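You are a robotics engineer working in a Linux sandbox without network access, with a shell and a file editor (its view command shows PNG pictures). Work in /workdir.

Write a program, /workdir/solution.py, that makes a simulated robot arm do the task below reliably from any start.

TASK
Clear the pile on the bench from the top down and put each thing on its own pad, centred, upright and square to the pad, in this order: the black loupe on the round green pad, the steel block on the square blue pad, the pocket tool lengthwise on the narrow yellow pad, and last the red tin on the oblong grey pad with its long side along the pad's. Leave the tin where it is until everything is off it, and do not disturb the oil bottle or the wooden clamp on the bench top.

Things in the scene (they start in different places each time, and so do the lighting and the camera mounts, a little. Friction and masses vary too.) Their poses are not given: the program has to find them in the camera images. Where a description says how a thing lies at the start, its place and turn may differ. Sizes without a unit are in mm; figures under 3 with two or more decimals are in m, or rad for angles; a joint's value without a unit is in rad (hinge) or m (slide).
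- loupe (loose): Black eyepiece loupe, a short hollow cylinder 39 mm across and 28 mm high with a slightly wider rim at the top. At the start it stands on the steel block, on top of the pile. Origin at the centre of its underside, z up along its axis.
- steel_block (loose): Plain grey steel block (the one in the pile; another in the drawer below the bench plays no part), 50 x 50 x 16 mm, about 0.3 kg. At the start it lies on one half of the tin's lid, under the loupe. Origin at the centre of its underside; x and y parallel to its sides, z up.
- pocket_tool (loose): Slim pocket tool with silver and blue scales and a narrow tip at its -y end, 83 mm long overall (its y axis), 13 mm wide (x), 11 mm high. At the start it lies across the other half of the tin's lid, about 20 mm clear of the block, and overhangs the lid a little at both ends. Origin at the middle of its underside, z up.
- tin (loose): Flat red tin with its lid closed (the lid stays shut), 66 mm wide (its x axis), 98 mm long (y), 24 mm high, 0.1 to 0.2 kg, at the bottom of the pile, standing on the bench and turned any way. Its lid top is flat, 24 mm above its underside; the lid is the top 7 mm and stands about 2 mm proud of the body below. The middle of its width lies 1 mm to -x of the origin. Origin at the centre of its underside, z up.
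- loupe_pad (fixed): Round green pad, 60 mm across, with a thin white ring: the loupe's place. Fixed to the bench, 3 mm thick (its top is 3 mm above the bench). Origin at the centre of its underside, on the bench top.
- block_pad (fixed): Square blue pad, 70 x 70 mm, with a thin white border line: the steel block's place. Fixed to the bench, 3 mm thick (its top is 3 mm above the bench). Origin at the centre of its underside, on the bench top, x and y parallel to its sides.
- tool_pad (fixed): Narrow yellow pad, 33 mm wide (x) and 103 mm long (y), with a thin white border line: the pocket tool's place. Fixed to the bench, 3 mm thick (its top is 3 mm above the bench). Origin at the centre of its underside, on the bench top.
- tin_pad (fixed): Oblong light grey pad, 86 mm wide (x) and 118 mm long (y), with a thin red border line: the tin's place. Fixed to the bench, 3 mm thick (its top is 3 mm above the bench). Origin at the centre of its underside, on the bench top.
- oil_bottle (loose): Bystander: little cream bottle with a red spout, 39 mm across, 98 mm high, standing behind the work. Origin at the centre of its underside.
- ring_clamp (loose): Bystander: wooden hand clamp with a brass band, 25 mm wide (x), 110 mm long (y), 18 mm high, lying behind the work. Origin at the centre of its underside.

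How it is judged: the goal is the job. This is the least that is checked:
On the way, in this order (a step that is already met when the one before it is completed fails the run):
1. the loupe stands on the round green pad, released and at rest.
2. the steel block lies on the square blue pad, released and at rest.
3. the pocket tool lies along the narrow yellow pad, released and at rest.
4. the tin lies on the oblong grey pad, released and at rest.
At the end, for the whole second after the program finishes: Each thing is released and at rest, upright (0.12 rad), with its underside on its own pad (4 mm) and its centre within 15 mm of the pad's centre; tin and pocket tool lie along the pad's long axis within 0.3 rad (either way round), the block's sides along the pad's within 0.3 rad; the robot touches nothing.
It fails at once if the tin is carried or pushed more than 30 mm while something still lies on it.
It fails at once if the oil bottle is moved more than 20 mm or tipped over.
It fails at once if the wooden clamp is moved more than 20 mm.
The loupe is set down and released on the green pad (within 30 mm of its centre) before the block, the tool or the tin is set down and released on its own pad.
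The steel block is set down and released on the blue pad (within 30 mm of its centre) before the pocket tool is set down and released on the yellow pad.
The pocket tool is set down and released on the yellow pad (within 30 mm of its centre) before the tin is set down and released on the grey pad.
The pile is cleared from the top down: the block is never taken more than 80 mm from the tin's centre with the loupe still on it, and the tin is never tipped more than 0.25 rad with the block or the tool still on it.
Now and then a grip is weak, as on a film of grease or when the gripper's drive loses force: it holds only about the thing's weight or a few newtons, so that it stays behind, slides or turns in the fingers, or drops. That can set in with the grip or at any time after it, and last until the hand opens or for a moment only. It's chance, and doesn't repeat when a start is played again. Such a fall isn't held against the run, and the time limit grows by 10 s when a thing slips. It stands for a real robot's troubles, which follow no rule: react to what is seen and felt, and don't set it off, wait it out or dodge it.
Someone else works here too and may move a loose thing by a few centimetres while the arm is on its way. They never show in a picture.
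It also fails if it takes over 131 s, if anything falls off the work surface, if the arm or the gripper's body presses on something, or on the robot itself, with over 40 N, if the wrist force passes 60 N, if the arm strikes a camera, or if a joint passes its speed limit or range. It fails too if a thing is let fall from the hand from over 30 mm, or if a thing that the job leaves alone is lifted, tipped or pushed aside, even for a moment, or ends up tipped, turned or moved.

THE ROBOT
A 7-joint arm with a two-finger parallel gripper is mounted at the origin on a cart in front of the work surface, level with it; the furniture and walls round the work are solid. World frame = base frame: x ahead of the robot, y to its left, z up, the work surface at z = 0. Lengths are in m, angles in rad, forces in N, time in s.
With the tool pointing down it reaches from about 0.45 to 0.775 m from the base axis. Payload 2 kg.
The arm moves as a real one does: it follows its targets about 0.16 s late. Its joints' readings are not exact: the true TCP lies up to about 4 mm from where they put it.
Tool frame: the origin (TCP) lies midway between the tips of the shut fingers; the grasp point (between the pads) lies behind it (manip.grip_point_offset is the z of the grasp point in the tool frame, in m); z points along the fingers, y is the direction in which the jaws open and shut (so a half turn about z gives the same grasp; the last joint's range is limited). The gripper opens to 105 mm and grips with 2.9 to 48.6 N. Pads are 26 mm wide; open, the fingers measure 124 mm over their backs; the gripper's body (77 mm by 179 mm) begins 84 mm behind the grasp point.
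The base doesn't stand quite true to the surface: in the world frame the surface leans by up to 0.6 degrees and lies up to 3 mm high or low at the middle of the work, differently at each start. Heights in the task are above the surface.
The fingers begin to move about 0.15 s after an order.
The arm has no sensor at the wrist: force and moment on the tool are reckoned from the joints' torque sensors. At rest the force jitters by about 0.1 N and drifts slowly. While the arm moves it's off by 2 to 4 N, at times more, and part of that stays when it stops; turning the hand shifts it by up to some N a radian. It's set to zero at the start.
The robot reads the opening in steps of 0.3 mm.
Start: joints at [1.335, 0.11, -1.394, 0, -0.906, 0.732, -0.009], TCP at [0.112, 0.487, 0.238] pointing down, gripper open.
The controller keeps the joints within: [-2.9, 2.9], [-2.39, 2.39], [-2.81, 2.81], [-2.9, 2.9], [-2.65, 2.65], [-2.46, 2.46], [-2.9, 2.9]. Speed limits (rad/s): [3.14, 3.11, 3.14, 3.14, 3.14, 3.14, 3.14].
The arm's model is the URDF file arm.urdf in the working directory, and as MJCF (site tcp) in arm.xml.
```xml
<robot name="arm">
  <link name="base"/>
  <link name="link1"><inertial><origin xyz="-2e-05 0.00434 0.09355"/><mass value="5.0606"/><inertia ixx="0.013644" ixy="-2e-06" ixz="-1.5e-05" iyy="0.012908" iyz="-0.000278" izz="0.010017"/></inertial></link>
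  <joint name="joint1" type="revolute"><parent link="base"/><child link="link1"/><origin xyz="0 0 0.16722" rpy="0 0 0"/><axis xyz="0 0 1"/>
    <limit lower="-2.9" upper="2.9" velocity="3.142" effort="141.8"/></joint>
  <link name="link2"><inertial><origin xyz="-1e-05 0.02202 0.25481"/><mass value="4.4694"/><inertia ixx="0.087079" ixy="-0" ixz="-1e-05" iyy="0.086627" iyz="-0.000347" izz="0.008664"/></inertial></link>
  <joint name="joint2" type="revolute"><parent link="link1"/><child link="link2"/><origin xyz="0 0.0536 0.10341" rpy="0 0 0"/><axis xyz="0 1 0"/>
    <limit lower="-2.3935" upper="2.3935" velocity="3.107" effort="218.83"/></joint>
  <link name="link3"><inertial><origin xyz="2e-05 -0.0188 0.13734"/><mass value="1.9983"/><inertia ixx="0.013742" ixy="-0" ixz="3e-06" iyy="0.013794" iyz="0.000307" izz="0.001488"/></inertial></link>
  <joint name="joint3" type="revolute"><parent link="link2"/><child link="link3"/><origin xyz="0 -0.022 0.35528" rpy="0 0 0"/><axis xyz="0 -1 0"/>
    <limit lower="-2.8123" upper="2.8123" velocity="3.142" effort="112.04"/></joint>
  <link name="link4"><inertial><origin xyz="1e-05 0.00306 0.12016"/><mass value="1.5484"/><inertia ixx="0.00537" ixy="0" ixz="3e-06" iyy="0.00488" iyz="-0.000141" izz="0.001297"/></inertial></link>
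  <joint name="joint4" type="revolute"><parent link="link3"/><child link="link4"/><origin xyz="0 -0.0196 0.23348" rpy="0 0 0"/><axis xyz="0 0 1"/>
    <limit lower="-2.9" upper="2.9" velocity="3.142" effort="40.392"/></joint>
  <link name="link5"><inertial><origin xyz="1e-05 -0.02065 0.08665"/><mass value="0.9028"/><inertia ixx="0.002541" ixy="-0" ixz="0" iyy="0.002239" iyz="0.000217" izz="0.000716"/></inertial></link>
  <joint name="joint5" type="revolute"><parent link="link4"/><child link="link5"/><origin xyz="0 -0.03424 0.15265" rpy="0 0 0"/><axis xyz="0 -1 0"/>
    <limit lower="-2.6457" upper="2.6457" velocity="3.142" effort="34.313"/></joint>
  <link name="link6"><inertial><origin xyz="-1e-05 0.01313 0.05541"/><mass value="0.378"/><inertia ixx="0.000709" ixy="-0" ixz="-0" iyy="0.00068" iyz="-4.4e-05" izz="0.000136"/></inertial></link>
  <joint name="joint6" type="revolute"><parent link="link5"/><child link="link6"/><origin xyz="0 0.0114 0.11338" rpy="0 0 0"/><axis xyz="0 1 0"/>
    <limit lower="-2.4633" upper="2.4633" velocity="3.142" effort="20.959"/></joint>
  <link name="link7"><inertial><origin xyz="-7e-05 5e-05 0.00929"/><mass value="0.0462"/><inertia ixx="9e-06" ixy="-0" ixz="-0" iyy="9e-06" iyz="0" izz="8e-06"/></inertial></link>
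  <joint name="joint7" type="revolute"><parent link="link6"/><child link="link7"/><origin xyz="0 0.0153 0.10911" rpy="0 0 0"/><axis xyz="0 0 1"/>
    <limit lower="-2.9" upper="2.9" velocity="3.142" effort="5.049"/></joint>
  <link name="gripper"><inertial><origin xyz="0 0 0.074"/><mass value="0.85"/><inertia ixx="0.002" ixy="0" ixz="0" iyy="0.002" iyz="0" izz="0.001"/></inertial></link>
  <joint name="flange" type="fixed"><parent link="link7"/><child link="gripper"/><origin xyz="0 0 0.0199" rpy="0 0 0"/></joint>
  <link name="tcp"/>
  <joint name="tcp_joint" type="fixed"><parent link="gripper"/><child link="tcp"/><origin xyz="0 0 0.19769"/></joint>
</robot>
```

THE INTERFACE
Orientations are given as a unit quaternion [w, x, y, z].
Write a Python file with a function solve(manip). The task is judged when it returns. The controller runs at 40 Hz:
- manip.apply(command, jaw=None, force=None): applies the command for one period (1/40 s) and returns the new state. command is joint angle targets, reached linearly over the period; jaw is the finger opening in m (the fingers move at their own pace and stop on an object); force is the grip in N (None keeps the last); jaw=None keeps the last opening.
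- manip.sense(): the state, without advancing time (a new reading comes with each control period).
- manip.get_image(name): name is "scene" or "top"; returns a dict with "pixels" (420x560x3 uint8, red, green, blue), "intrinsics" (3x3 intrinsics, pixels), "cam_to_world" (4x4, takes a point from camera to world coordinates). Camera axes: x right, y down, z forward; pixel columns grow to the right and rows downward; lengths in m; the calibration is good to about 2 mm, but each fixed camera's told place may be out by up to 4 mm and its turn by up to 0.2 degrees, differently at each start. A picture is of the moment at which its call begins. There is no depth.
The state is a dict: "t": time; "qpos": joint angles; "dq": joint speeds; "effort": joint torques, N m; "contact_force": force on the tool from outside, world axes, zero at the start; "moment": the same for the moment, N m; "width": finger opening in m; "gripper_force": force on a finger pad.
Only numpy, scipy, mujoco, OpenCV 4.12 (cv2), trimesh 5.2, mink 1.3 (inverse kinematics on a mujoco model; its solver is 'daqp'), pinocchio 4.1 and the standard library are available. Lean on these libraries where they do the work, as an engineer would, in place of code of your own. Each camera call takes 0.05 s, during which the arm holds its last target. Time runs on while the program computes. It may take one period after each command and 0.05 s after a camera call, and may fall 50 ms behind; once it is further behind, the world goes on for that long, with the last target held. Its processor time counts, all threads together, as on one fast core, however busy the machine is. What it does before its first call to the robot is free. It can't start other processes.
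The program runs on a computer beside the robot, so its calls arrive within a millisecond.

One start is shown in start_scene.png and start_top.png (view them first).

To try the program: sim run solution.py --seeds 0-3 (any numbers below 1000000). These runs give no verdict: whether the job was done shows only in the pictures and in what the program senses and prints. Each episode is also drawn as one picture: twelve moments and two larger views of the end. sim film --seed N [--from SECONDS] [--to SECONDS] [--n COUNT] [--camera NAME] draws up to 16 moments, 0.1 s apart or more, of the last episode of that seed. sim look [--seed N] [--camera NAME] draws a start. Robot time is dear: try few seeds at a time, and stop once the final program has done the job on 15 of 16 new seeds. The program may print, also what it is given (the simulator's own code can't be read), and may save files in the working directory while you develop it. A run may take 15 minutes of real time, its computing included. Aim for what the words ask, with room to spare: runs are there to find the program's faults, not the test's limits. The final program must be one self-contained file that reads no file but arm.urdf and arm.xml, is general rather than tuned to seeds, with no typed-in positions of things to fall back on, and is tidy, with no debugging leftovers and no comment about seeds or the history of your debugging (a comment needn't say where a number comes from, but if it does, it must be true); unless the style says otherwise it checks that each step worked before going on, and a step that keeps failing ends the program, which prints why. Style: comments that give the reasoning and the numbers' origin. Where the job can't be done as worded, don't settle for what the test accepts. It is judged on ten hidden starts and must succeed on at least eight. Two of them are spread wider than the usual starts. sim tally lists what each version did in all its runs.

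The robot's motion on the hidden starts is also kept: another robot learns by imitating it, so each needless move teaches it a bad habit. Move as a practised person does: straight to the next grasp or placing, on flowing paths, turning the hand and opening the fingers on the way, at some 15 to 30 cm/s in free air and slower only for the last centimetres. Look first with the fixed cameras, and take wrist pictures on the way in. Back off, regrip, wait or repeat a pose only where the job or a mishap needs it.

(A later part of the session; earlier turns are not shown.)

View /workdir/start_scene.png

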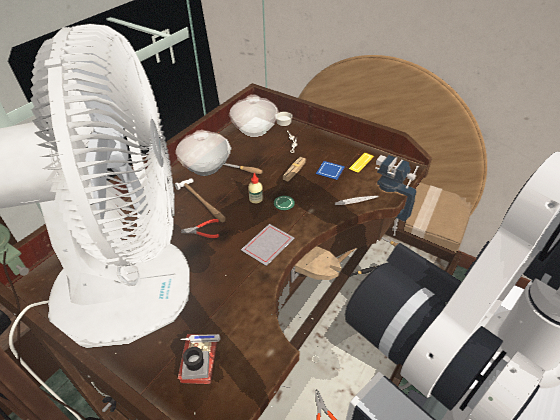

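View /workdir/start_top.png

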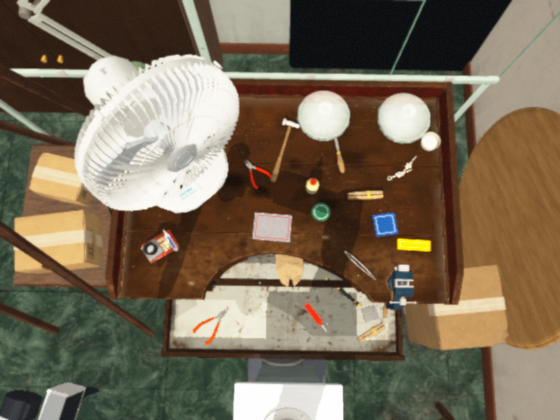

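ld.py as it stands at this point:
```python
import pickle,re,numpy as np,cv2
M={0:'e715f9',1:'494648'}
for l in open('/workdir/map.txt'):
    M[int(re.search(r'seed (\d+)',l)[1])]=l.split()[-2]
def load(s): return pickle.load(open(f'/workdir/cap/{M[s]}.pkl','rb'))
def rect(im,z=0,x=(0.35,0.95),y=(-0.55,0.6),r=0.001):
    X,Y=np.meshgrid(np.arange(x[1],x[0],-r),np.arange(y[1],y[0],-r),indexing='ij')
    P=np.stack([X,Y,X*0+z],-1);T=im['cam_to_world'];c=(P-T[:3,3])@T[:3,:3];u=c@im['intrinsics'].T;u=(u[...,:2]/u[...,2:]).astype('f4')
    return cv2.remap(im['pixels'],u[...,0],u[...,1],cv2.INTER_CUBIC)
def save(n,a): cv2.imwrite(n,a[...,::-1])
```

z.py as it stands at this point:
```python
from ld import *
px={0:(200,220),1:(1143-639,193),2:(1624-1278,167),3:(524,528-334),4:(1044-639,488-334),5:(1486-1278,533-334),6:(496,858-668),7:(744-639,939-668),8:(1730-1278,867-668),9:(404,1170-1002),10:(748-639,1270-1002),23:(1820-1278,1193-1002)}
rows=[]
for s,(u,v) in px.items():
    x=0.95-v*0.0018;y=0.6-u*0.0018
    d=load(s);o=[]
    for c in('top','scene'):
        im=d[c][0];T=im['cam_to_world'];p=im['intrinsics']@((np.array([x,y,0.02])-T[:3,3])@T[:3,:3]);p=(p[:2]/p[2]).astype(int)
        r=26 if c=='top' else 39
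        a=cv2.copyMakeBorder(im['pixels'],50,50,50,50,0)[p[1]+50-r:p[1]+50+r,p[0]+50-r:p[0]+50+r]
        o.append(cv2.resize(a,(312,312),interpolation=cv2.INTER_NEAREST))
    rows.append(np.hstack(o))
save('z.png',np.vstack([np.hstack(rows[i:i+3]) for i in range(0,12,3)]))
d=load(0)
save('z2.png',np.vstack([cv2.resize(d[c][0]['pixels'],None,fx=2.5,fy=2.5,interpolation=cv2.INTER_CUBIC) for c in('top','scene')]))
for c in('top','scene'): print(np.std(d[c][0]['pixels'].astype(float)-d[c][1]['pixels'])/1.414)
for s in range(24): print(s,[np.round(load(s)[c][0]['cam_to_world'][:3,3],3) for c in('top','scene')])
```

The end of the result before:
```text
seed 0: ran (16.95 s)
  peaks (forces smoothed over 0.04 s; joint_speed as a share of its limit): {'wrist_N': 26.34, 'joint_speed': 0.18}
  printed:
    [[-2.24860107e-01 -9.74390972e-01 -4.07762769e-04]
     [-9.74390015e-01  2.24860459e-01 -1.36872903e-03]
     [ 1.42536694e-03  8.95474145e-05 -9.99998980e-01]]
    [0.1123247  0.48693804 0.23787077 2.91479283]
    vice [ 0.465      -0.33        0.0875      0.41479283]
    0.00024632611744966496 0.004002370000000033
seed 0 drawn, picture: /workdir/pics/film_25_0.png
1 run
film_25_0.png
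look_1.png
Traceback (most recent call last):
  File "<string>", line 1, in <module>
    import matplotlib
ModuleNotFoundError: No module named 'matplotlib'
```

```bash
cd /workdir; cat > a1.py <<'E'
from ld import *
import mujoco
m=mujoco.MjModel.from_xml_path('arm.xml');d=mujoco.MjData(m)
def fk(q): d.qpos[:]=q;mujoco.mj_kinematics(m,d);return d.site_xpos[0].copy()
log,ims=pickle.load(open('e1.pkl','rb'))
np.set_printoptions(precision=1,suppress=True,linewidth=200)
for i,(p,q,s) in enumerate(log):
    if i%8==0 or 95<i<130 and i%2==0 or 195<i<270 and i%2==0 or 355<i<385 or i>len(log)-45: print(i,'%.3f'%s['t'],p[:3]*1e3,fk(s['qpos'])*1e3,s['contact_force'],'%.1f %.1f'%(s['width']*1e3,s['gripper_force']))
save('z.png',np.vstack([np.hstack([cv2.resize(i[c]['pixels'],None,fx=1.5,fy=1.5,interpolation=cv2.INTER_CUBIC) for c in i]) for s,i in ims[:4]]))
E
python a1.py
```

View /workdir/z.png

View /workdir/pics/film_25_0.png

```text
0 0.025 [112.5 486.9 237.8] [112.3 486.9 237.9] [ 0. -0.  0.] 105.1 0.0
8 0.225 [124.2 482.5 234.8] [113.1 486.7 237.9] [-0.9 -0.4 -0.4] 105.1 0.0
16 0.425 [151.6 472.2 227.7] [129.3 480.6 233. ] [-1.  -0.6 -0.4] 105.1 0.0
24 0.625 [190.6 457.5 217.5] [160.3 468.3 225.2] [-0.2 -0.5 -0.7] 105.1 0.0
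32 0.825 [237.3 440.  205.4] [201.3 453.2 217.1] [-0.   0.9  0.4] 105.1 0.0
40 1.025 [287.5 421.1 192.3] [249.  435.6 206.2] [ 1.9  0.6 -0.4] 105.1 0.0
48 1.225 [337.2 402.4 179.4] [297.3 414.3 189.9] [ 1.7 -0.9 -1. ] 105.1 0.0
56 1.425 [382.3 385.4 167.6] [345.5 395.5 176.5] [ 1.3  0.9 -1.2] 105.1 0.0
64 1.625 [418.8 371.7 158.1] [389.  379.6 165.2] [ 2.2  0.2 -0.7] 105.1 0.0
72 1.825 [442.7 362.7 151.9] [423.9 368.  156.6] [ 2.9 -0.9 -0.8] 105.1 0.0
80 2.025 [450. 360. 150.] [444.7 361.4 151.1] [ 2.6  0.7 -2.2] 105.1 0.0
88 2.225 [450. 360. 150.] [449.4 360.1 150.1] [ 1.4  0.5 -2.5] 105.1 0.0
96 2.525 [450.  360.  149.8] [449.7 360.3 150.2] [ 1.4  0.4 -2.6] 105.1 0.0
98 2.575 [450.  360.  148.1] [449.7 360.3 150.1] [ 1.5  0.4 -2.6] 105.1 0.0
100 2.625 [450.  360.  144.8] [449.7 360.4 150. ] [ 1.5  0.3 -2.6] 105.1 0.0
102 2.675 [450.  360.  140.3] [449.9 360.5 149.8] [ 1.5  0.5 -2.4] 103.9 0.0
104 2.725 [450.  360.  134.5] [450.3 360.8 149.1] [ 0.9 -0.2 -2.5] 98.3 0.0
106 2.775 [450.  360.  127.8] [451.6 361.7 147.2] [ 1.6  0.4 -1.6] 90.5 0.0
108 2.825 [450.  360.  120.2] [452.3 362.  143. ] [ 1.6 -0.4 -0.3] 82.1 0.0
110 2.875 [450. 360. 112.] [452.1 361.6 136.8] [ 1.7 -0.8 -0.9] 73.4 0.0
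112 2.925 [450.  360.  103.4] [451.5 361.  129.3] [ 2.5 -0.6 -1. ] 65.0 0.0
114 2.975 [450.  360.   94.5] [451.  360.6 121. ] [ 2.5  0.2 -0.4] 56.3 0.0
116 3.025 [450.  360.   85.5] [450.7 360.3 112.4] [ 2.3 -0.8 -1.3] 47.6 0.0
118 3.075 [450.  360.   76.6] [450.4 360.1 103.5] [ 3.8 -0.2 -1.2] 38.9 0.0
120 3.125 [450. 360.  68.] [450.3 360.   94.6] [ 2.6 -1.2 -1.8] 33.0 0.0
122 3.175 [450.  360.   59.8] [450.2 359.9  85.6] [ 2.1 -1.3 -0.9] 31.1 0.0
124 3.225 [450.  360.   52.2] [450.1 359.8  76.7] [ 1.8 -1.6  0.5] 30.5 0.0
126 3.275 [450.  360.   45.5] [450.  359.7  68.1] [ 1.5 -0.7  0.7] 30.2 0.0
128 3.325 [450.  360.   39.7] [449.9 359.7  60. ] [ 1.3 -0.9 -0.5] 30.2 0.0
136 3.525 [450. 360.  30.] [449.6 359.5  35.9] [ 0.2  0.4 -0.6] 29.9 0.0
144 3.725 [450. 360.  30.] [450.1 359.9  30.4] [ 0.3 -0.4 -1.2] 29.9 0.0
152 3.925 [450. 360.  30.] [450.4 360.1  30.4] [ 0.3 -0.4 -1.2] 29.9 0.0
160 4.225 [450.  360.   27.5] [450.2 359.9  30.2] [ 0.7 -0.5 -0.8] 29.9 0.0
168 4.425 [450.  360.   23.5] [450.1 359.8  26.4] [ 0.5 -0.6 -2. ] 29.9 0.0
176 4.625 [450.  360.   19.5] [450.1 359.8  22.4] [ 0.5 -1.1 -1. ] 29.9 0.0
184 4.825 [450.  360.   15.5] [450.1 359.8  18.5] [ 0.6 -0.9 -1.2] 29.9 0.0
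192 5.025 [450.  360.   11.5] [450.1 359.8  14.5] [ 0.3 -0.9 -1.4] 29.9 0.0
196 5.125 [450.  360.    9.5] [450.1 359.9  12.5] [ 0.4 -1.2 -1.2] 29.9 0.0
198 5.175 [450.  360.    8.5] [450.1 359.9  11.5] [ 0.  -1.5 -0.7] 29.9 0.0
200 5.225 [450.  360.    7.5] [450.1 359.9  10.5] [ 0.3 -1.5 -0.3] 29.9 0.0
202 5.275 [450.  360.    6.5] [450.1 359.9   9.5] [ 0.3 -1.6 -0.6] 29.9 0.0
204 5.325 [450.  360.    5.5] [450.1 359.9   8.5] [ 0.6 -1.1 -1.3] 29.9 0.0
206 5.375 [450.  360.    4.5] [450.1 359.9   7.5] [ 0.5 -0.9 -0.6] 29.9 0.0
208 5.425 [450.  360.    3.5] [450.1 359.9   6.5] [ 0.6 -1.4 -0.6] 29.9 0.0
210 5.475 [450.  360.    2.5] [450.1 359.8   5.5] [ 0.6 -1.3 -0.5] 29.9 0.0
212 5.525 [450. 360.   2.] [450.1 359.8   5.2] [-1.9 -3.9 20.2] 29.9 10.6
214 5.575 [450. 360.   2.] [450.1 359.9   5.2] [-1.8 -4.2 20.2] 29.9 10.6
216 5.625 [450. 360.   2.] [450.1 359.9   5.2] [-2.6 -4.6 20.5] 29.9 10.6
218 5.675 [450. 360.   2.] [450.1 359.9   5.2] [-2.5 -4.7 20.3] 29.9 10.6
220 5.725 [450. 360.   2.] [450.1 359.9   5.2] [-2.6 -4.7 20.3] 29.9 10.5
222 5.775 [450. 360.   2.] [450.1 359.9   5.2] [-2.6 -4.7 20.4] 29.9 10.5
224 5.825 [450. 360.   2.] [450.1 359.9   5.2] [-2.6 -4.8 20.3] 29.9 10.5
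226 5.875 [450. 360.   2.] [450.1 359.9   5.2] [-2.6 -4.8 20.3] 29.9 10.5
228 5.925 [450. 360.   2.] [450.1 359.9   5.2] [-2.6 -4.7 20.3] 29.9 10.5
230 5.975 [450. 360.   2.] [450.1 359.9   5.2] [-2.6 -4.7 20.3] 29.9 10.5
232 6.025 [450.  360.    2.1] [450.1 359.9   5.2] [-2.6 -4.7 20.3] 29.9 10.5
234 6.075 [450.  360.    3.2] [450.1 359.9   5.2] [-2.6 -4.8 20.3] 29.9 10.5
236 6.125 [450.  360.    5.1] [450.1 359.9   5.2] [-2.6 -4.7 20.3] 29.9 10.5
238 6.175 [450.  360.    7.6] [449.8 360.2   5.2] [-11.9   6.2  20.2] 28.9 10.3
240 6.225 [450.  360.   10.5] [449.  361.4   5.2] [-7.   3.9 17.9] 23.0 9.6
242 6.275 [450.  360.   13.5] [449.1 361.4   5.2] [-3.5  3.3 15.4] 15.6 8.2
244 6.325 [450.  360.   16.4] [449.2 361.3   5.2] [-0.4  0.3  3.5] 7.2 2.3
246 6.375 [450.  360.   18.9] [449.4 361.1   5.7] [ 2.4 -1.4 -1.2] 2.5 0.0
248 6.425 [450.  360.   20.8] [448.6 360.1   7. ] [ 1.4 -1.6 -1. ] 0.9 0.0
250 6.475 [450.  360.   21.9] [447.4 358.9   9.2] [ 1.  -1.4 -0.9] 0.3 0.0
252 6.525 [450. 360.  22.] [447.5 358.7  12.4] [ 1.1 -2.  -1. ] 0.3 0.0
254 6.575 [450. 360.  22.] [448.3 359.2  15.6] [ 1.2 -1.  -0.6] 0.3 0.0
256 6.625 [450. 360.  22.] [449.2 359.8  18.2] [ 1.  -0.9 -0.2] 0.3 0.0
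258 6.675 [450. 360.  22.] [449.7 360.1  19.7] [ 1.1 -0.2 -0.3] 0.3 0.0
260 6.725 [450. 360.  22.] [449.9 360.1  20.5] [ 1.5 -0.1 -0.8] 0.3 0.0
262 6.775 [450. 360.  22.] [449.8 360.   20.8] [ 1.  -0.2 -0.9] 0.3 0.0
264 6.825 [450. 360.  22.] [449.8 359.9  21. ] [ 1.  -0.1 -1. ] 0.3 0.0
266 6.875 [450. 360.  22.] [449.7 359.9  21.1] [ 0.8  0.  -1.1] 0.3 0.0
268 6.925 [450. 360.  22.] [449.8 359.9  21.3] [ 0.9  0.2 -1.1] 0.3 0.0
272 7.025 [450.1 359.9  22.2] [449.9 359.9  21.6] [ 0.8 -0.1 -1.3] 0.3 0.0
280 7.225 [456.5 352.3  38.5] [449.7 359.2  24.6] [ 1.   0.7 -1.8] 7.5 0.0
288 7.425 [469.4 336.7  71.7] [458.4 349.5  46.3] [ 1.3 -0.9 -2.3] 40.7 0.0
296 7.625 [484.2 319.  109.5] [473.5 332.6  81.8] [ 2.5  0.3 -1.9] 75.6 0.0
304 7.825 [495.9 304.9 139.6] [488.1 315.4 118.2] [ 1.8 -0.8 -0.8] 99.2 0.0
312 8.025 [500.1 299.8 150. ] [498.1 303.4 143.6] [ 1.8 -0.7 -0.1] 100.1 0.0
320 8.225 [506.5 283.9 150. ] [501.2 297.5 149.6] [1.1 0.1 0. ] 100.1 0.0
328 8.475 [520.9 247.7 150. ] [512.1 273.  152.3] [ 1.9 -0.7 -0.3] 100.1 0.0
336 8.725 [540.6 198.4 150. ] [530.2 224.6 151.1] [ 2.4 -1.5 -0.3] 100.1 0.0
344 8.925 [562.8 143.  150. ] [545.6 183.5 151.1] [ 2.2 -1.  -0. ] 100.1 0.0
352 9.175 [584.6  88.4 150. ] [567.5 121.8 151.4] [ 2.5 -1.1  0.1] 100.1 0.0
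356 9.275 [594.6  63.6 150. ] [575.7 100.1 151.5] [ 2.  -1.5  1.2] 100.1 0.0
357 9.300 [596.9  57.8 150. ] [578.2  94.2 151.5] [ 2.8 -2.2 -0.3] 100.1 0.0
358 9.325 [599.1  52.3 150. ] [580.7  88.  151.5] [ 2.9 -1.6 -0.3] 100.1 0.0
359 9.350 [601.2  46.9 150. ] [583.2  81.9 151.5] [ 4.4 -1.9 -1.2] 100.1 0.0
360 9.425 [603.3  41.7 150. ] [590.3  64.  151.5] [ 1.5 -4.2 -1.1] 100.1 0.0
361 9.450 [605.3  36.8 150. ] [592.4  58.8 151.4] [ 2.2 -4.  -0.9] 100.1 0.0
362 9.475 [607.2  32.1 150. ] [594.1  54.5 151.3] [ 3.5 -4.6 -1.3] 100.1 0.0
363 9.500 [608.9  27.7 150. ] [595.7  50.6 151.3] [ 3.3 -3.  -2. ] 100.1 0.0
364 9.525 [610.6  23.5 150. ] [597.3  46.9 151.2] [ 3.2 -3.2 -1.5] 100.1 0.0
365 9.550 [612.1  19.7 150. ] [599.1  43.3 151.2] [ 2.2 -3.1 -1.1] 100.1 0.0
366 9.575 [613.5  16.1 150. ] [601.   39.6 151.2] [ 1.6 -2.8 -0.5] 100.1 0.0
367 9.600 [614.8  12.9 150. ] [603.   35.7 151.2] [ 2.1 -3.7 -0.2] 100.1 0.0
368 9.625 [616.  10. 150.] [605.   31.9 151.1] [ 2.9 -3.  -0.5] 100.1 0.0
369 9.650 [617.    7.4 150. ] [607.   28.  151.1] [ 2.1 -4.6 -0.2] 100.1 0.0
370 9.675 [617.9   5.2 150. ] [608.8  24.2 150.9] [ 2.2 -5.2  0.2] 100.1 0.0
371 9.700 [618.7   3.4 150. ] [610.5  20.5 150.8] [ 2.8 -4.9 -1. ] 100.1 0.0
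372 9.775 [619.2   1.9 150. ] [614.7  10.9 150.2] [ 2.7 -5.2 -0.7] 100.1 0.0
373 9.800 [619.7   0.9 150. ] [615.7   8.5 150.1] [ 3.2 -4.9 -0.3] 100.1 0.0
374 9.825 [619.9   0.2 150. ] [616.5   6.5 149.9] [ 3.5 -4.6 -0. ] 100.1 0.0
375 9.850 [620.   0. 150.] [617.2   5.  149.8] [ 3.6 -4.1  0.4] 100.1 0.0
376 9.875 [620.   0. 150.] [617.7   3.7 149.8] [ 3.1 -4.2  0.2] 100.1 0.0
377 9.900 [620.   0. 150.] [618.1   2.6 149.7] [ 2.7 -4.3  0.6] 100.1 0.0
378 9.925 [620.   0. 150.] [618.5   1.8 149.8] [ 3.  -4.5  1.2] 100.1 0.0
379 9.950 [620.   0. 150.] [618.8   1.2 149.8] [ 2.8 -4.7  1. ] 100.1 0.0
380 9.975 [620.   0. 150.] [619.1   0.7 149.9] [ 2.5 -5.   1.1] 100.1 0.0
381 10.000 [620.   0. 150.] [619.3   0.4 149.9] [ 2.4 -5.1  0.7] 100.1 0.0
382 10.025 [620.   0. 150.] [619.5   0.2 150. ] [ 2.1 -4.7  0.4] 100.1 0.0
383 10.050 [620.   0. 150.] [619.6   0.1 150. ] [ 2.1 -4.5  0.6] 100.1 0.0
384 10.075 [620.   0. 150.] [619.6   0.1 150.1] [ 2.1 -4.5  0.7] 100.1 0.0
392 10.375 [619.2  -4.6 149.9] [619.9  -0.1 150.1] [ 2.4 -4.1  0.8] 100.1 0.0
400 10.575 [614.8 -28.4 149.1] [619.7  -9.8 150.1] [ 2.8 -3.   0.6] 76.8 0.0
408 10.775 [607.7 -67.8 147.9] [614.8 -38.2 147.9] [ 1.7 -3.3  0.3] 42.3 0.0
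416 10.975 [ 598.6 -117.5  146.4] [608.  -80.5 147.3] [ 3.5 -4.2 -1.5] 7.5 0.0
424 11.175 [ 588.8 -171.9  144.8] [ 598.3 -131.6  146.3] [ 1.8 -5.4 -1.2] 0.3 0.0
432 11.375 [ 579.  -225.6  143.2] [ 585.3 -185.2  144.8] [ 1.4 -6.  -0.2] 0.3 0.0
440 11.575 [ 570.3 -273.2  141.7] [ 575.3 -237.6  143. ] [ 2.4 -6.1 -0.8] 0.3 0.0
448 11.775 [ 563.8 -309.2  140.6] [ 566.9 -282.7  141.5] [ 1.4 -7.1 -0.9] 0.3 0.0
456 11.975 [ 560.3 -328.3  140.1] [ 560.8 -315.2  140.5] [ 1.2 -7.9 -1.4] 0.3 0.0
464 12.175 [ 560. -330.  140.] [ 559.3 -329.2  140. ] [ 0.7 -7.8 -1.5] 0.3 0.0
472 12.475 [ 559.7 -330.   139.9] [ 559.8 -330.1  140.2] [ 0.3 -6.9 -0.9] 0.3 0.0
480 12.675 [ 541.7 -330.   134.2] [ 558.2 -330.7  138.8] [ 0.9 -7.1 -0.9] 0.3 0.0
488 12.875 [ 508.1 -330.   123.6] [ 536.4 -331.2  130.5] [ 1.2 -7.9 -0.2] 0.3 0.0
496 13.075 [ 476.6 -330.   113.7] [ 502.7 -331.5  120.8] [ 1.8 -7.1  0.3] 0.3 0.0
504 13.275 [ 465. -330.  110.] [ 474.9 -331.4  112.4] [-0.5 -9.  -1.6] 0.3 0.0
512 13.475 [ 465. -330.  110.] [ 466.6 -330.8  110. ] [-1.7 -7.7 -0.5] 0.3 0.0
520 13.675 [ 465.  -330.   108.1] [ 465.8 -330.2  109.7] [-1.4 -7.9 -0.4] 0.3 0.0
528 13.875 [ 465.  -330.   105.1] [ 465.1 -329.7  107.9] [-1.  -7.3 -0.1] 0.3 0.0
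536 14.075 [ 465.  -330.   102.1] [ 464.6 -329.4  106.1] [-1.3 -7.1 -0.3] 0.3 0.0
544 14.275 [ 465.  -330.    99.1] [ 465.  -329.7  103.5] [-1.4 -7.1 -0.1] 0.3 0.0
552 14.475 [ 465.  -330.    96.1] [ 464.7 -330.    98.9] [-0.7 -7.9 -0.2] 0.3 0.0
553 14.500 [ 465.  -330.    95.7] [ 464.7 -330.1   98.4] [-0.8 -7.6  0.2] 0.3 0.0
554 14.525 [ 465.  -330.    95.4] [ 464.7 -330.1   98. ] [-0.8 -7.8  0.2] 0.3 0.0
555 14.550 [ 465. -330.   95.] [ 464.7 -330.1   97.5] [-1.1 -8.  -0.1] 0.3 0.0
556 14.575 [ 465.  -330.    94.6] [ 464.7 -330.1   97.1] [-0.9 -8.  -0.1] 0.3 0.0
557 14.600 [ 465.  -330.    94.2] [ 464.7 -330.1   96.7] [-0.8 -8.  -0.4] 0.3 0.0
558 14.625 [ 465.  -330.    93.9] [ 464.7 -330.1   96.3] [-0.8 -8.3 -0.5] 0.3 0.0
559 14.650 [ 465.  -330.    93.5] [ 464.8 -330.2   95.9] [-0.6 -8.1 -0.8] 0.3 0.0
560 14.675 [ 465.  -330.    93.1] [ 464.8 -330.2   95.5] [-0.4 -7.7 -0.9] 0.3 0.0
561 14.700 [ 465.  -330.    92.7] [ 464.8 -330.2   95.1] [-0.6 -7.8 -0.8] 0.3 0.0
562 14.725 [ 465.  -330.    92.4] [ 464.8 -330.2   94.7] [-0.8 -7.9 -0.8] 0.3 0.0
563 14.750 [ 465. -330.   92.] [ 464.8 -330.2   94.3] [-0.7 -7.9 -0.9] 0.3 0.0
564 14.775 [ 465.  -330.    91.6] [ 464.8 -330.2   93.9] [-0.4 -7.6 -0.9] 0.3 0.0
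565 14.800 [ 465.  -330.    91.2] [ 464.8 -330.2   93.6] [-0.4 -7.9 -0.8] 0.3 0.0
566 14.825 [ 465.  -330.    90.9] [ 464.8 -330.2   93.2] [-0.4 -7.8 -0.7] 0.3 0.0
567 14.850 [ 465.  -330.    90.5] [ 464.8 -330.2   92.8] [-0.4 -8.  -0.7] 0.3 0.0
568 14.875 [ 465.  -330.    90.1] [ 464.8 -330.2   92.4] [-0.2 -8.1 -0.7] 0.3 0.0
569 14.900 [ 465.  -330.    89.7] [ 464.8 -330.2   92. ] [-0.2 -8.1 -0.7] 0.3 0.0
570 14.925 [ 465.  -330.    89.4] [ 464.8 -330.2   91.7] [-0.  -8.1 -0.9] 0.3 0.0
571 14.950 [ 465. -330.   89.] [ 464.8 -330.2   91.3] [-0.1 -7.9 -0.8] 0.3 0.0
572 14.975 [ 465.  -330.    88.6] [ 464.8 -330.2   90.9] [-0.2 -7.8 -0.9] 0.3 0.0
573 15.000 [ 465.  -330.    88.2] [ 464.8 -330.2   90.5] [-0.4 -7.8 -0.9] 0.3 0.0
574 15.025 [ 465.  -330.    87.9] [ 464.8 -330.2   90.1] [-0.2 -7.7 -0.7] 0.3 0.0
575 15.050 [ 465.  -330.    87.5] [ 464.8 -330.2   89.9] [-0.9 -7.5  6.8] 0.3 3.8
576 15.075 [ 465.  -330.    87.7] [ 464.9 -330.2   89.9] [-1.6 -6.9  9.7] 0.3 5.1
577 15.100 [ 465.  -330.    88.3] [ 464.9 -330.2   89.8] [-1.8 -6.7  9.4] 0.3 4.9
578 15.125 [ 465.  -330.    89.3] [ 464.9 -330.2   89.8] [-2.1 -6.6  9.9] 0.3 5.2
579 15.150 [ 465.  -330.    90.6] [ 464.9 -330.2   89.8] [-2.2 -6.6  9.9] 0.3 5.2
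580 15.175 [ 465.  -330.    92.2] [ 464.9 -330.2   89.8] [-2.1 -6.6 10. ] 0.3 5.2
581 15.200 [ 465. -330.   94.] [ 464.9 -330.2   89.8] [-2.2 -6.7  9.9] 0.3 5.2
582 15.225 [ 465. -330.   96.] [ 464.9 -330.2   89.8] [-2.2 -6.6 10. ] 0.3 5.2
583 15.250 [ 465.  -330.    98.1] [ 464.9 -330.2   89.8] [-2.1 -6.6 10. ] 0.3 5.2
584 15.275 [ 465.  -330.   100.3] [ 464.9 -330.2   89.8] [-2.1 -6.7  9.9] 0.3 5.2
585 15.300 [ 465.  -330.   102.5] [ 464.9 -330.2   89.8] [-2.1 -6.7  9.9] 0.3 5.2
586 15.325 [ 465.  -330.   104.7] [ 464.8 -330.2   89.9] [-0.9 -7.5  7.7] 0.3 4.2
587 15.350 [ 465.  -330.   106.9] [ 464.8 -330.2   90.1] [ 0.1 -8.4 -0.3] 0.3 0.4
588 15.375 [ 465. -330.  109.] [ 464.6 -330.    90.5] [-0.1 -8.6 -1.5] 0.3 0.0
589 15.400 [ 465. -330.  111.] [ 464.1 -329.7   91.4] [-0.5 -8.2 -1.9] 0.3 0.0
590 15.425 [ 465.  -330.   112.8] [ 463.5 -329.3   92.9] [-0.1 -7.9 -1.9] 0.3 0.0
591 15.450 [ 465.  -330.   114.4] [ 463.1 -329.    94.8] [-0.6 -7.3 -1.9] 0.3 0.0
592 15.475 [ 465.  -330.   115.7] [ 463.1 -328.9   97.2] [-1.4 -7.8 -1.6] 0.3 0.0
593 15.500 [ 465.  -330.   116.7] [ 463.3 -329.1   99.9] [-1.1 -8.  -1.1] 0.3 0.0
594 15.525 [ 465.  -330.   117.3] [ 463.7 -329.4  102.7] [-0.5 -8.5 -1.6] 0.3 0.0
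595 15.550 [ 465.  -330.   117.5] [ 464.1 -329.7  105.5] [-0.6 -8.8 -1.6] 0.3 0.0
```

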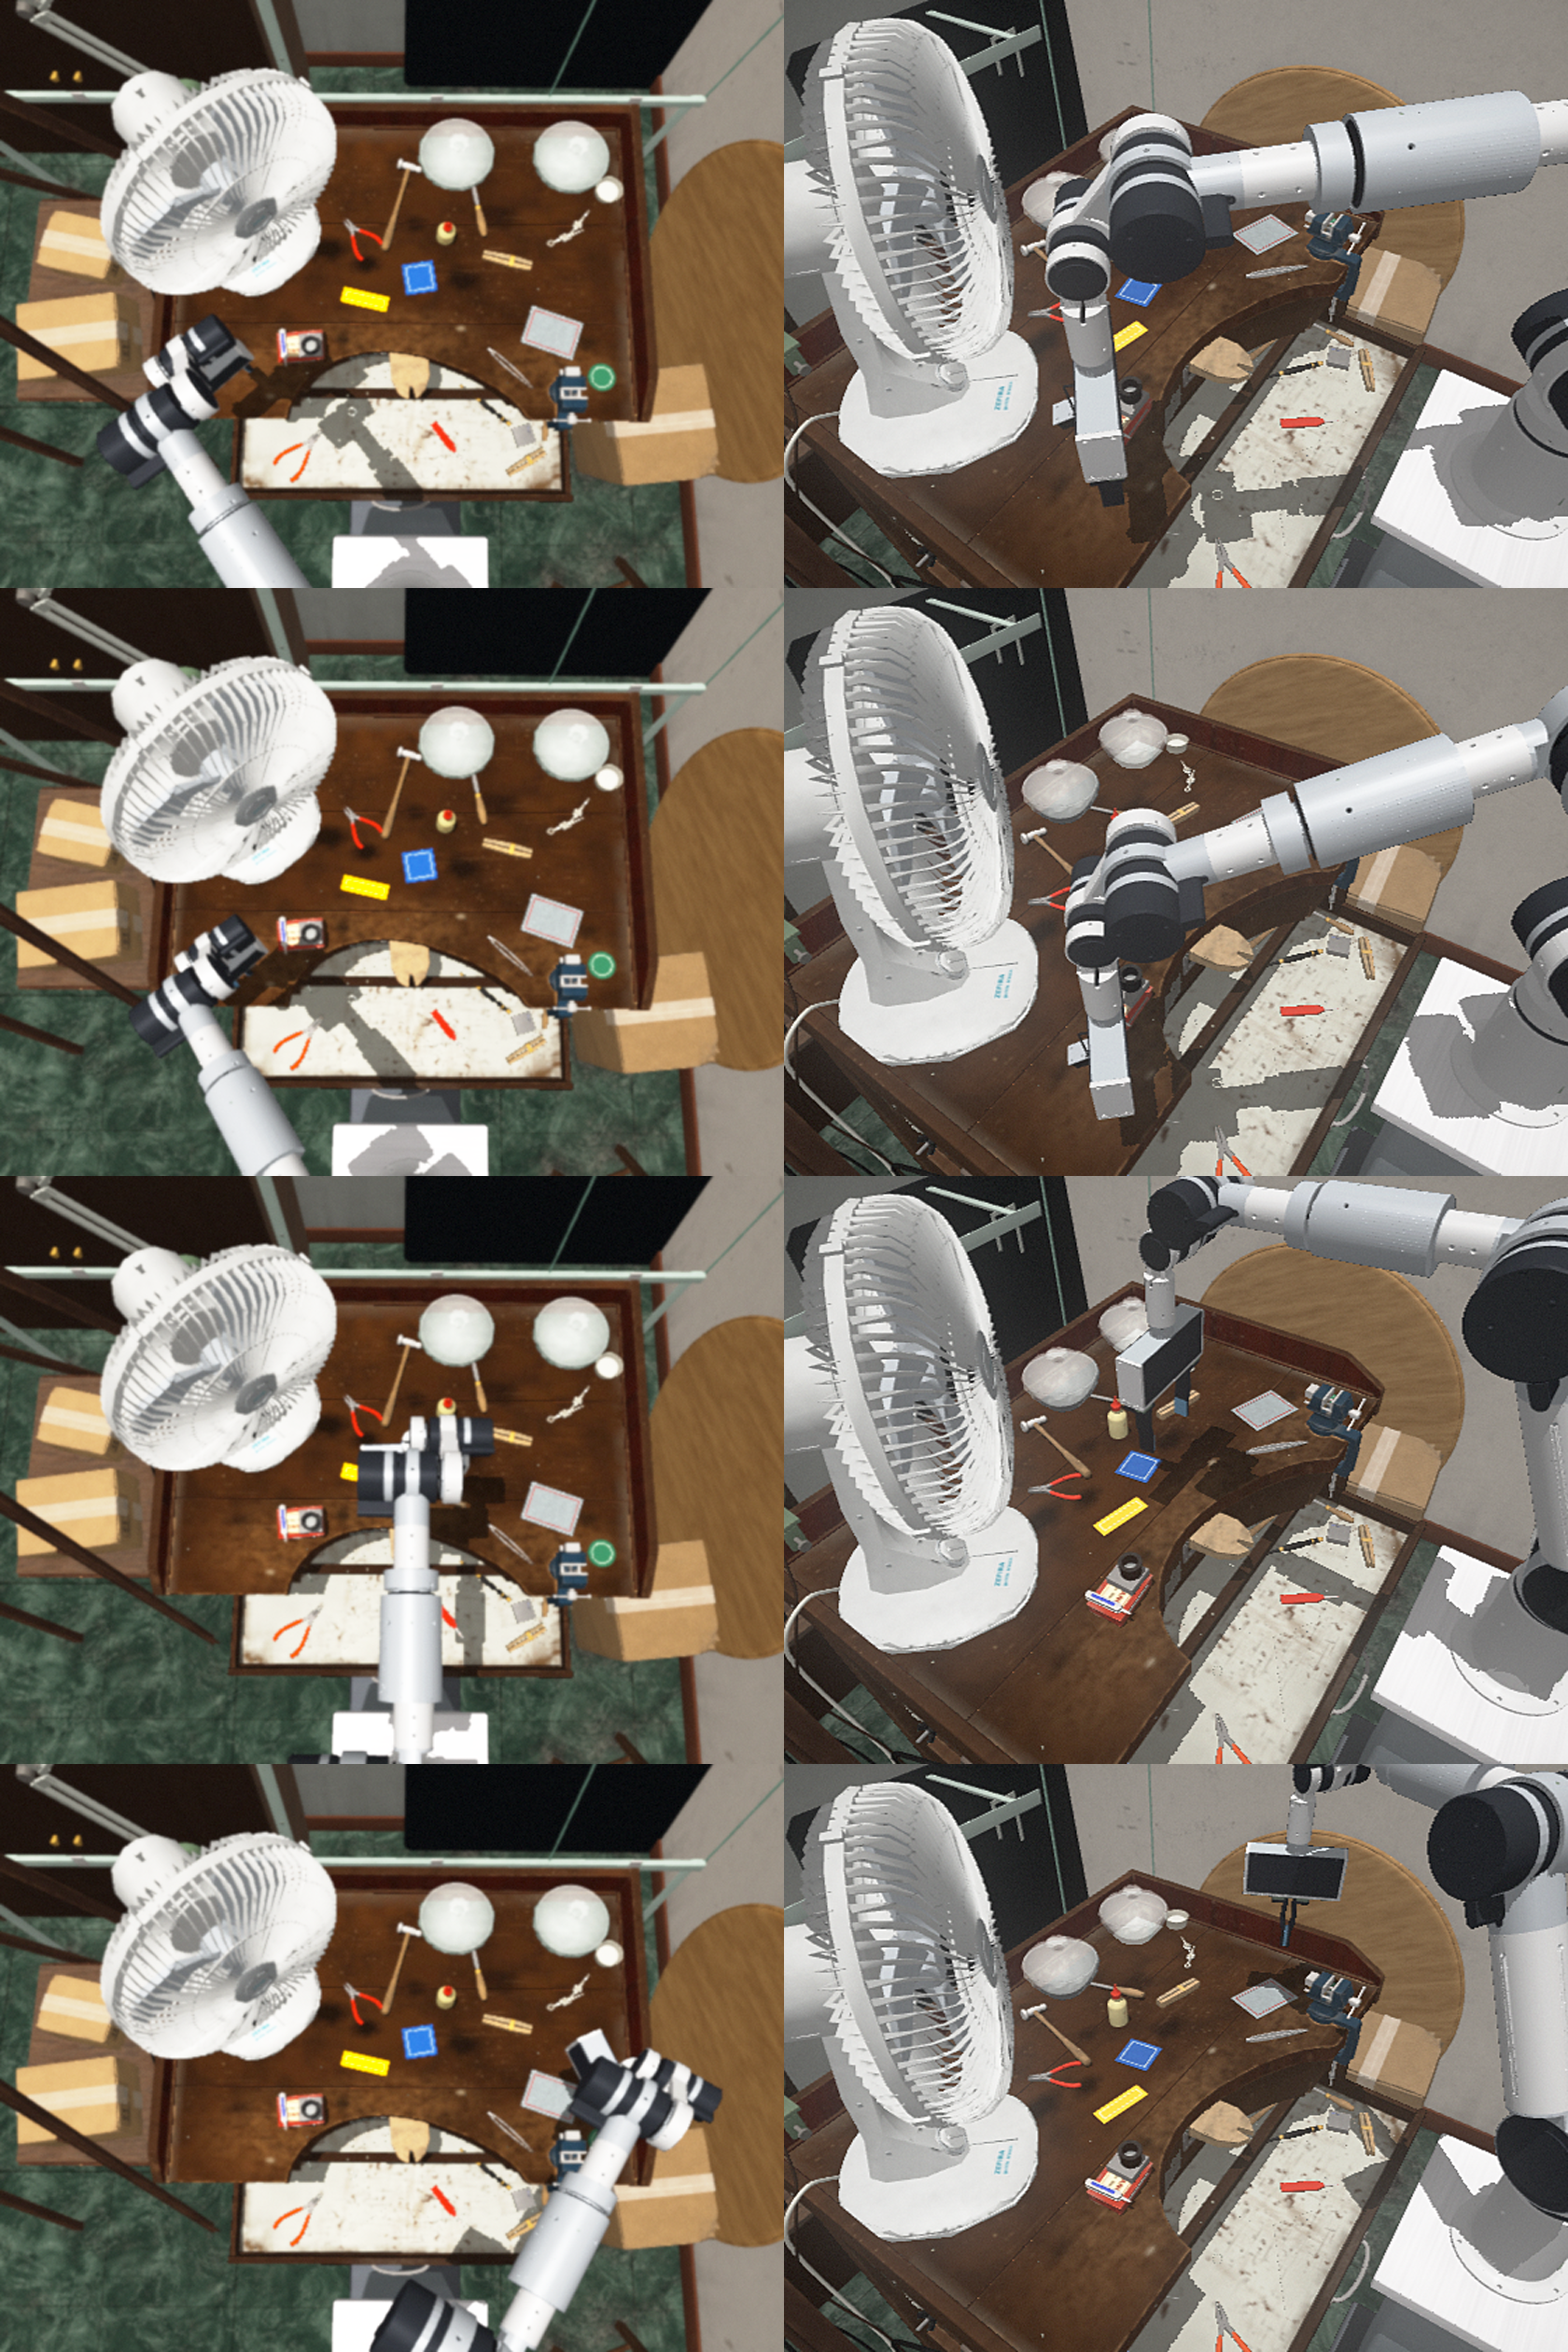

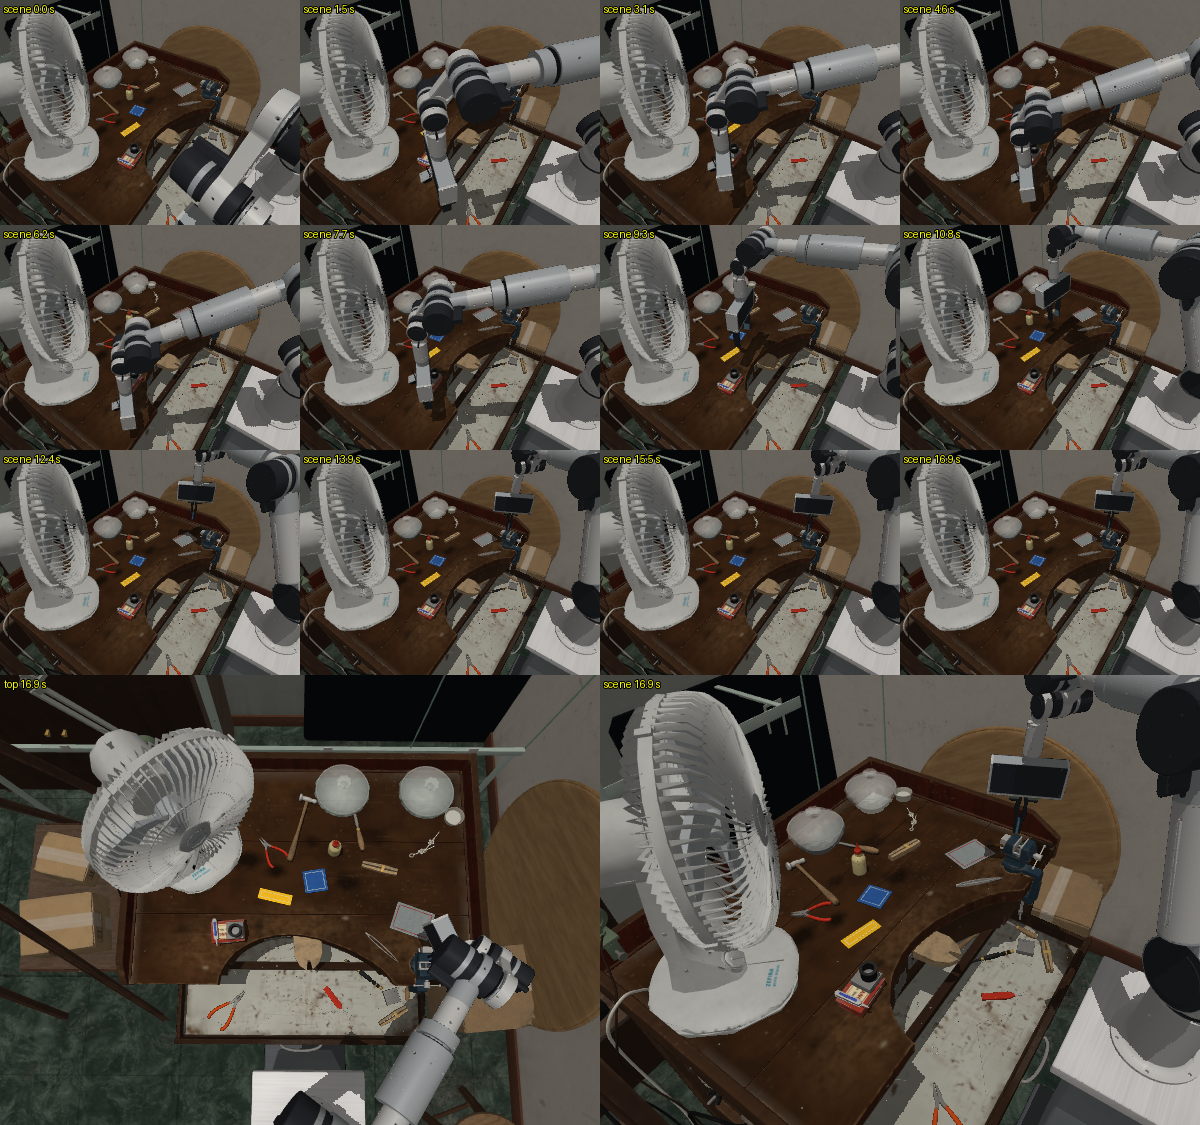

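```bash
cd /workdir; cat > z.py <<'E'
from ld import *
px={7:(744-639,939-668),10:(748-639,1270-1002),16:(755-639,608-334),21:(181,1248-1002)}
rows=[]
for s,(u,v) in px.items():
    x=0.95-v*0.0018;y=0.6-u*0.0018-0.008
    d=load(s);o=[]
    for c,z in(('scene',0.035),('scene',0.024),('scene',0.068),('top',0.035)):
        a=rect(d[c][0],z,(x-.075,x+.075),(y-.075,y+.075),1/3000)[:450,:450].copy()
        for k in range(0,450,30): a[k,:6]=255;a[:6,k]=255
        o.append(a)
    rows.append(np.hstack(o))
save('z.png',np.vstack(rows))
E
python z.py
```

View /workdir/z.png

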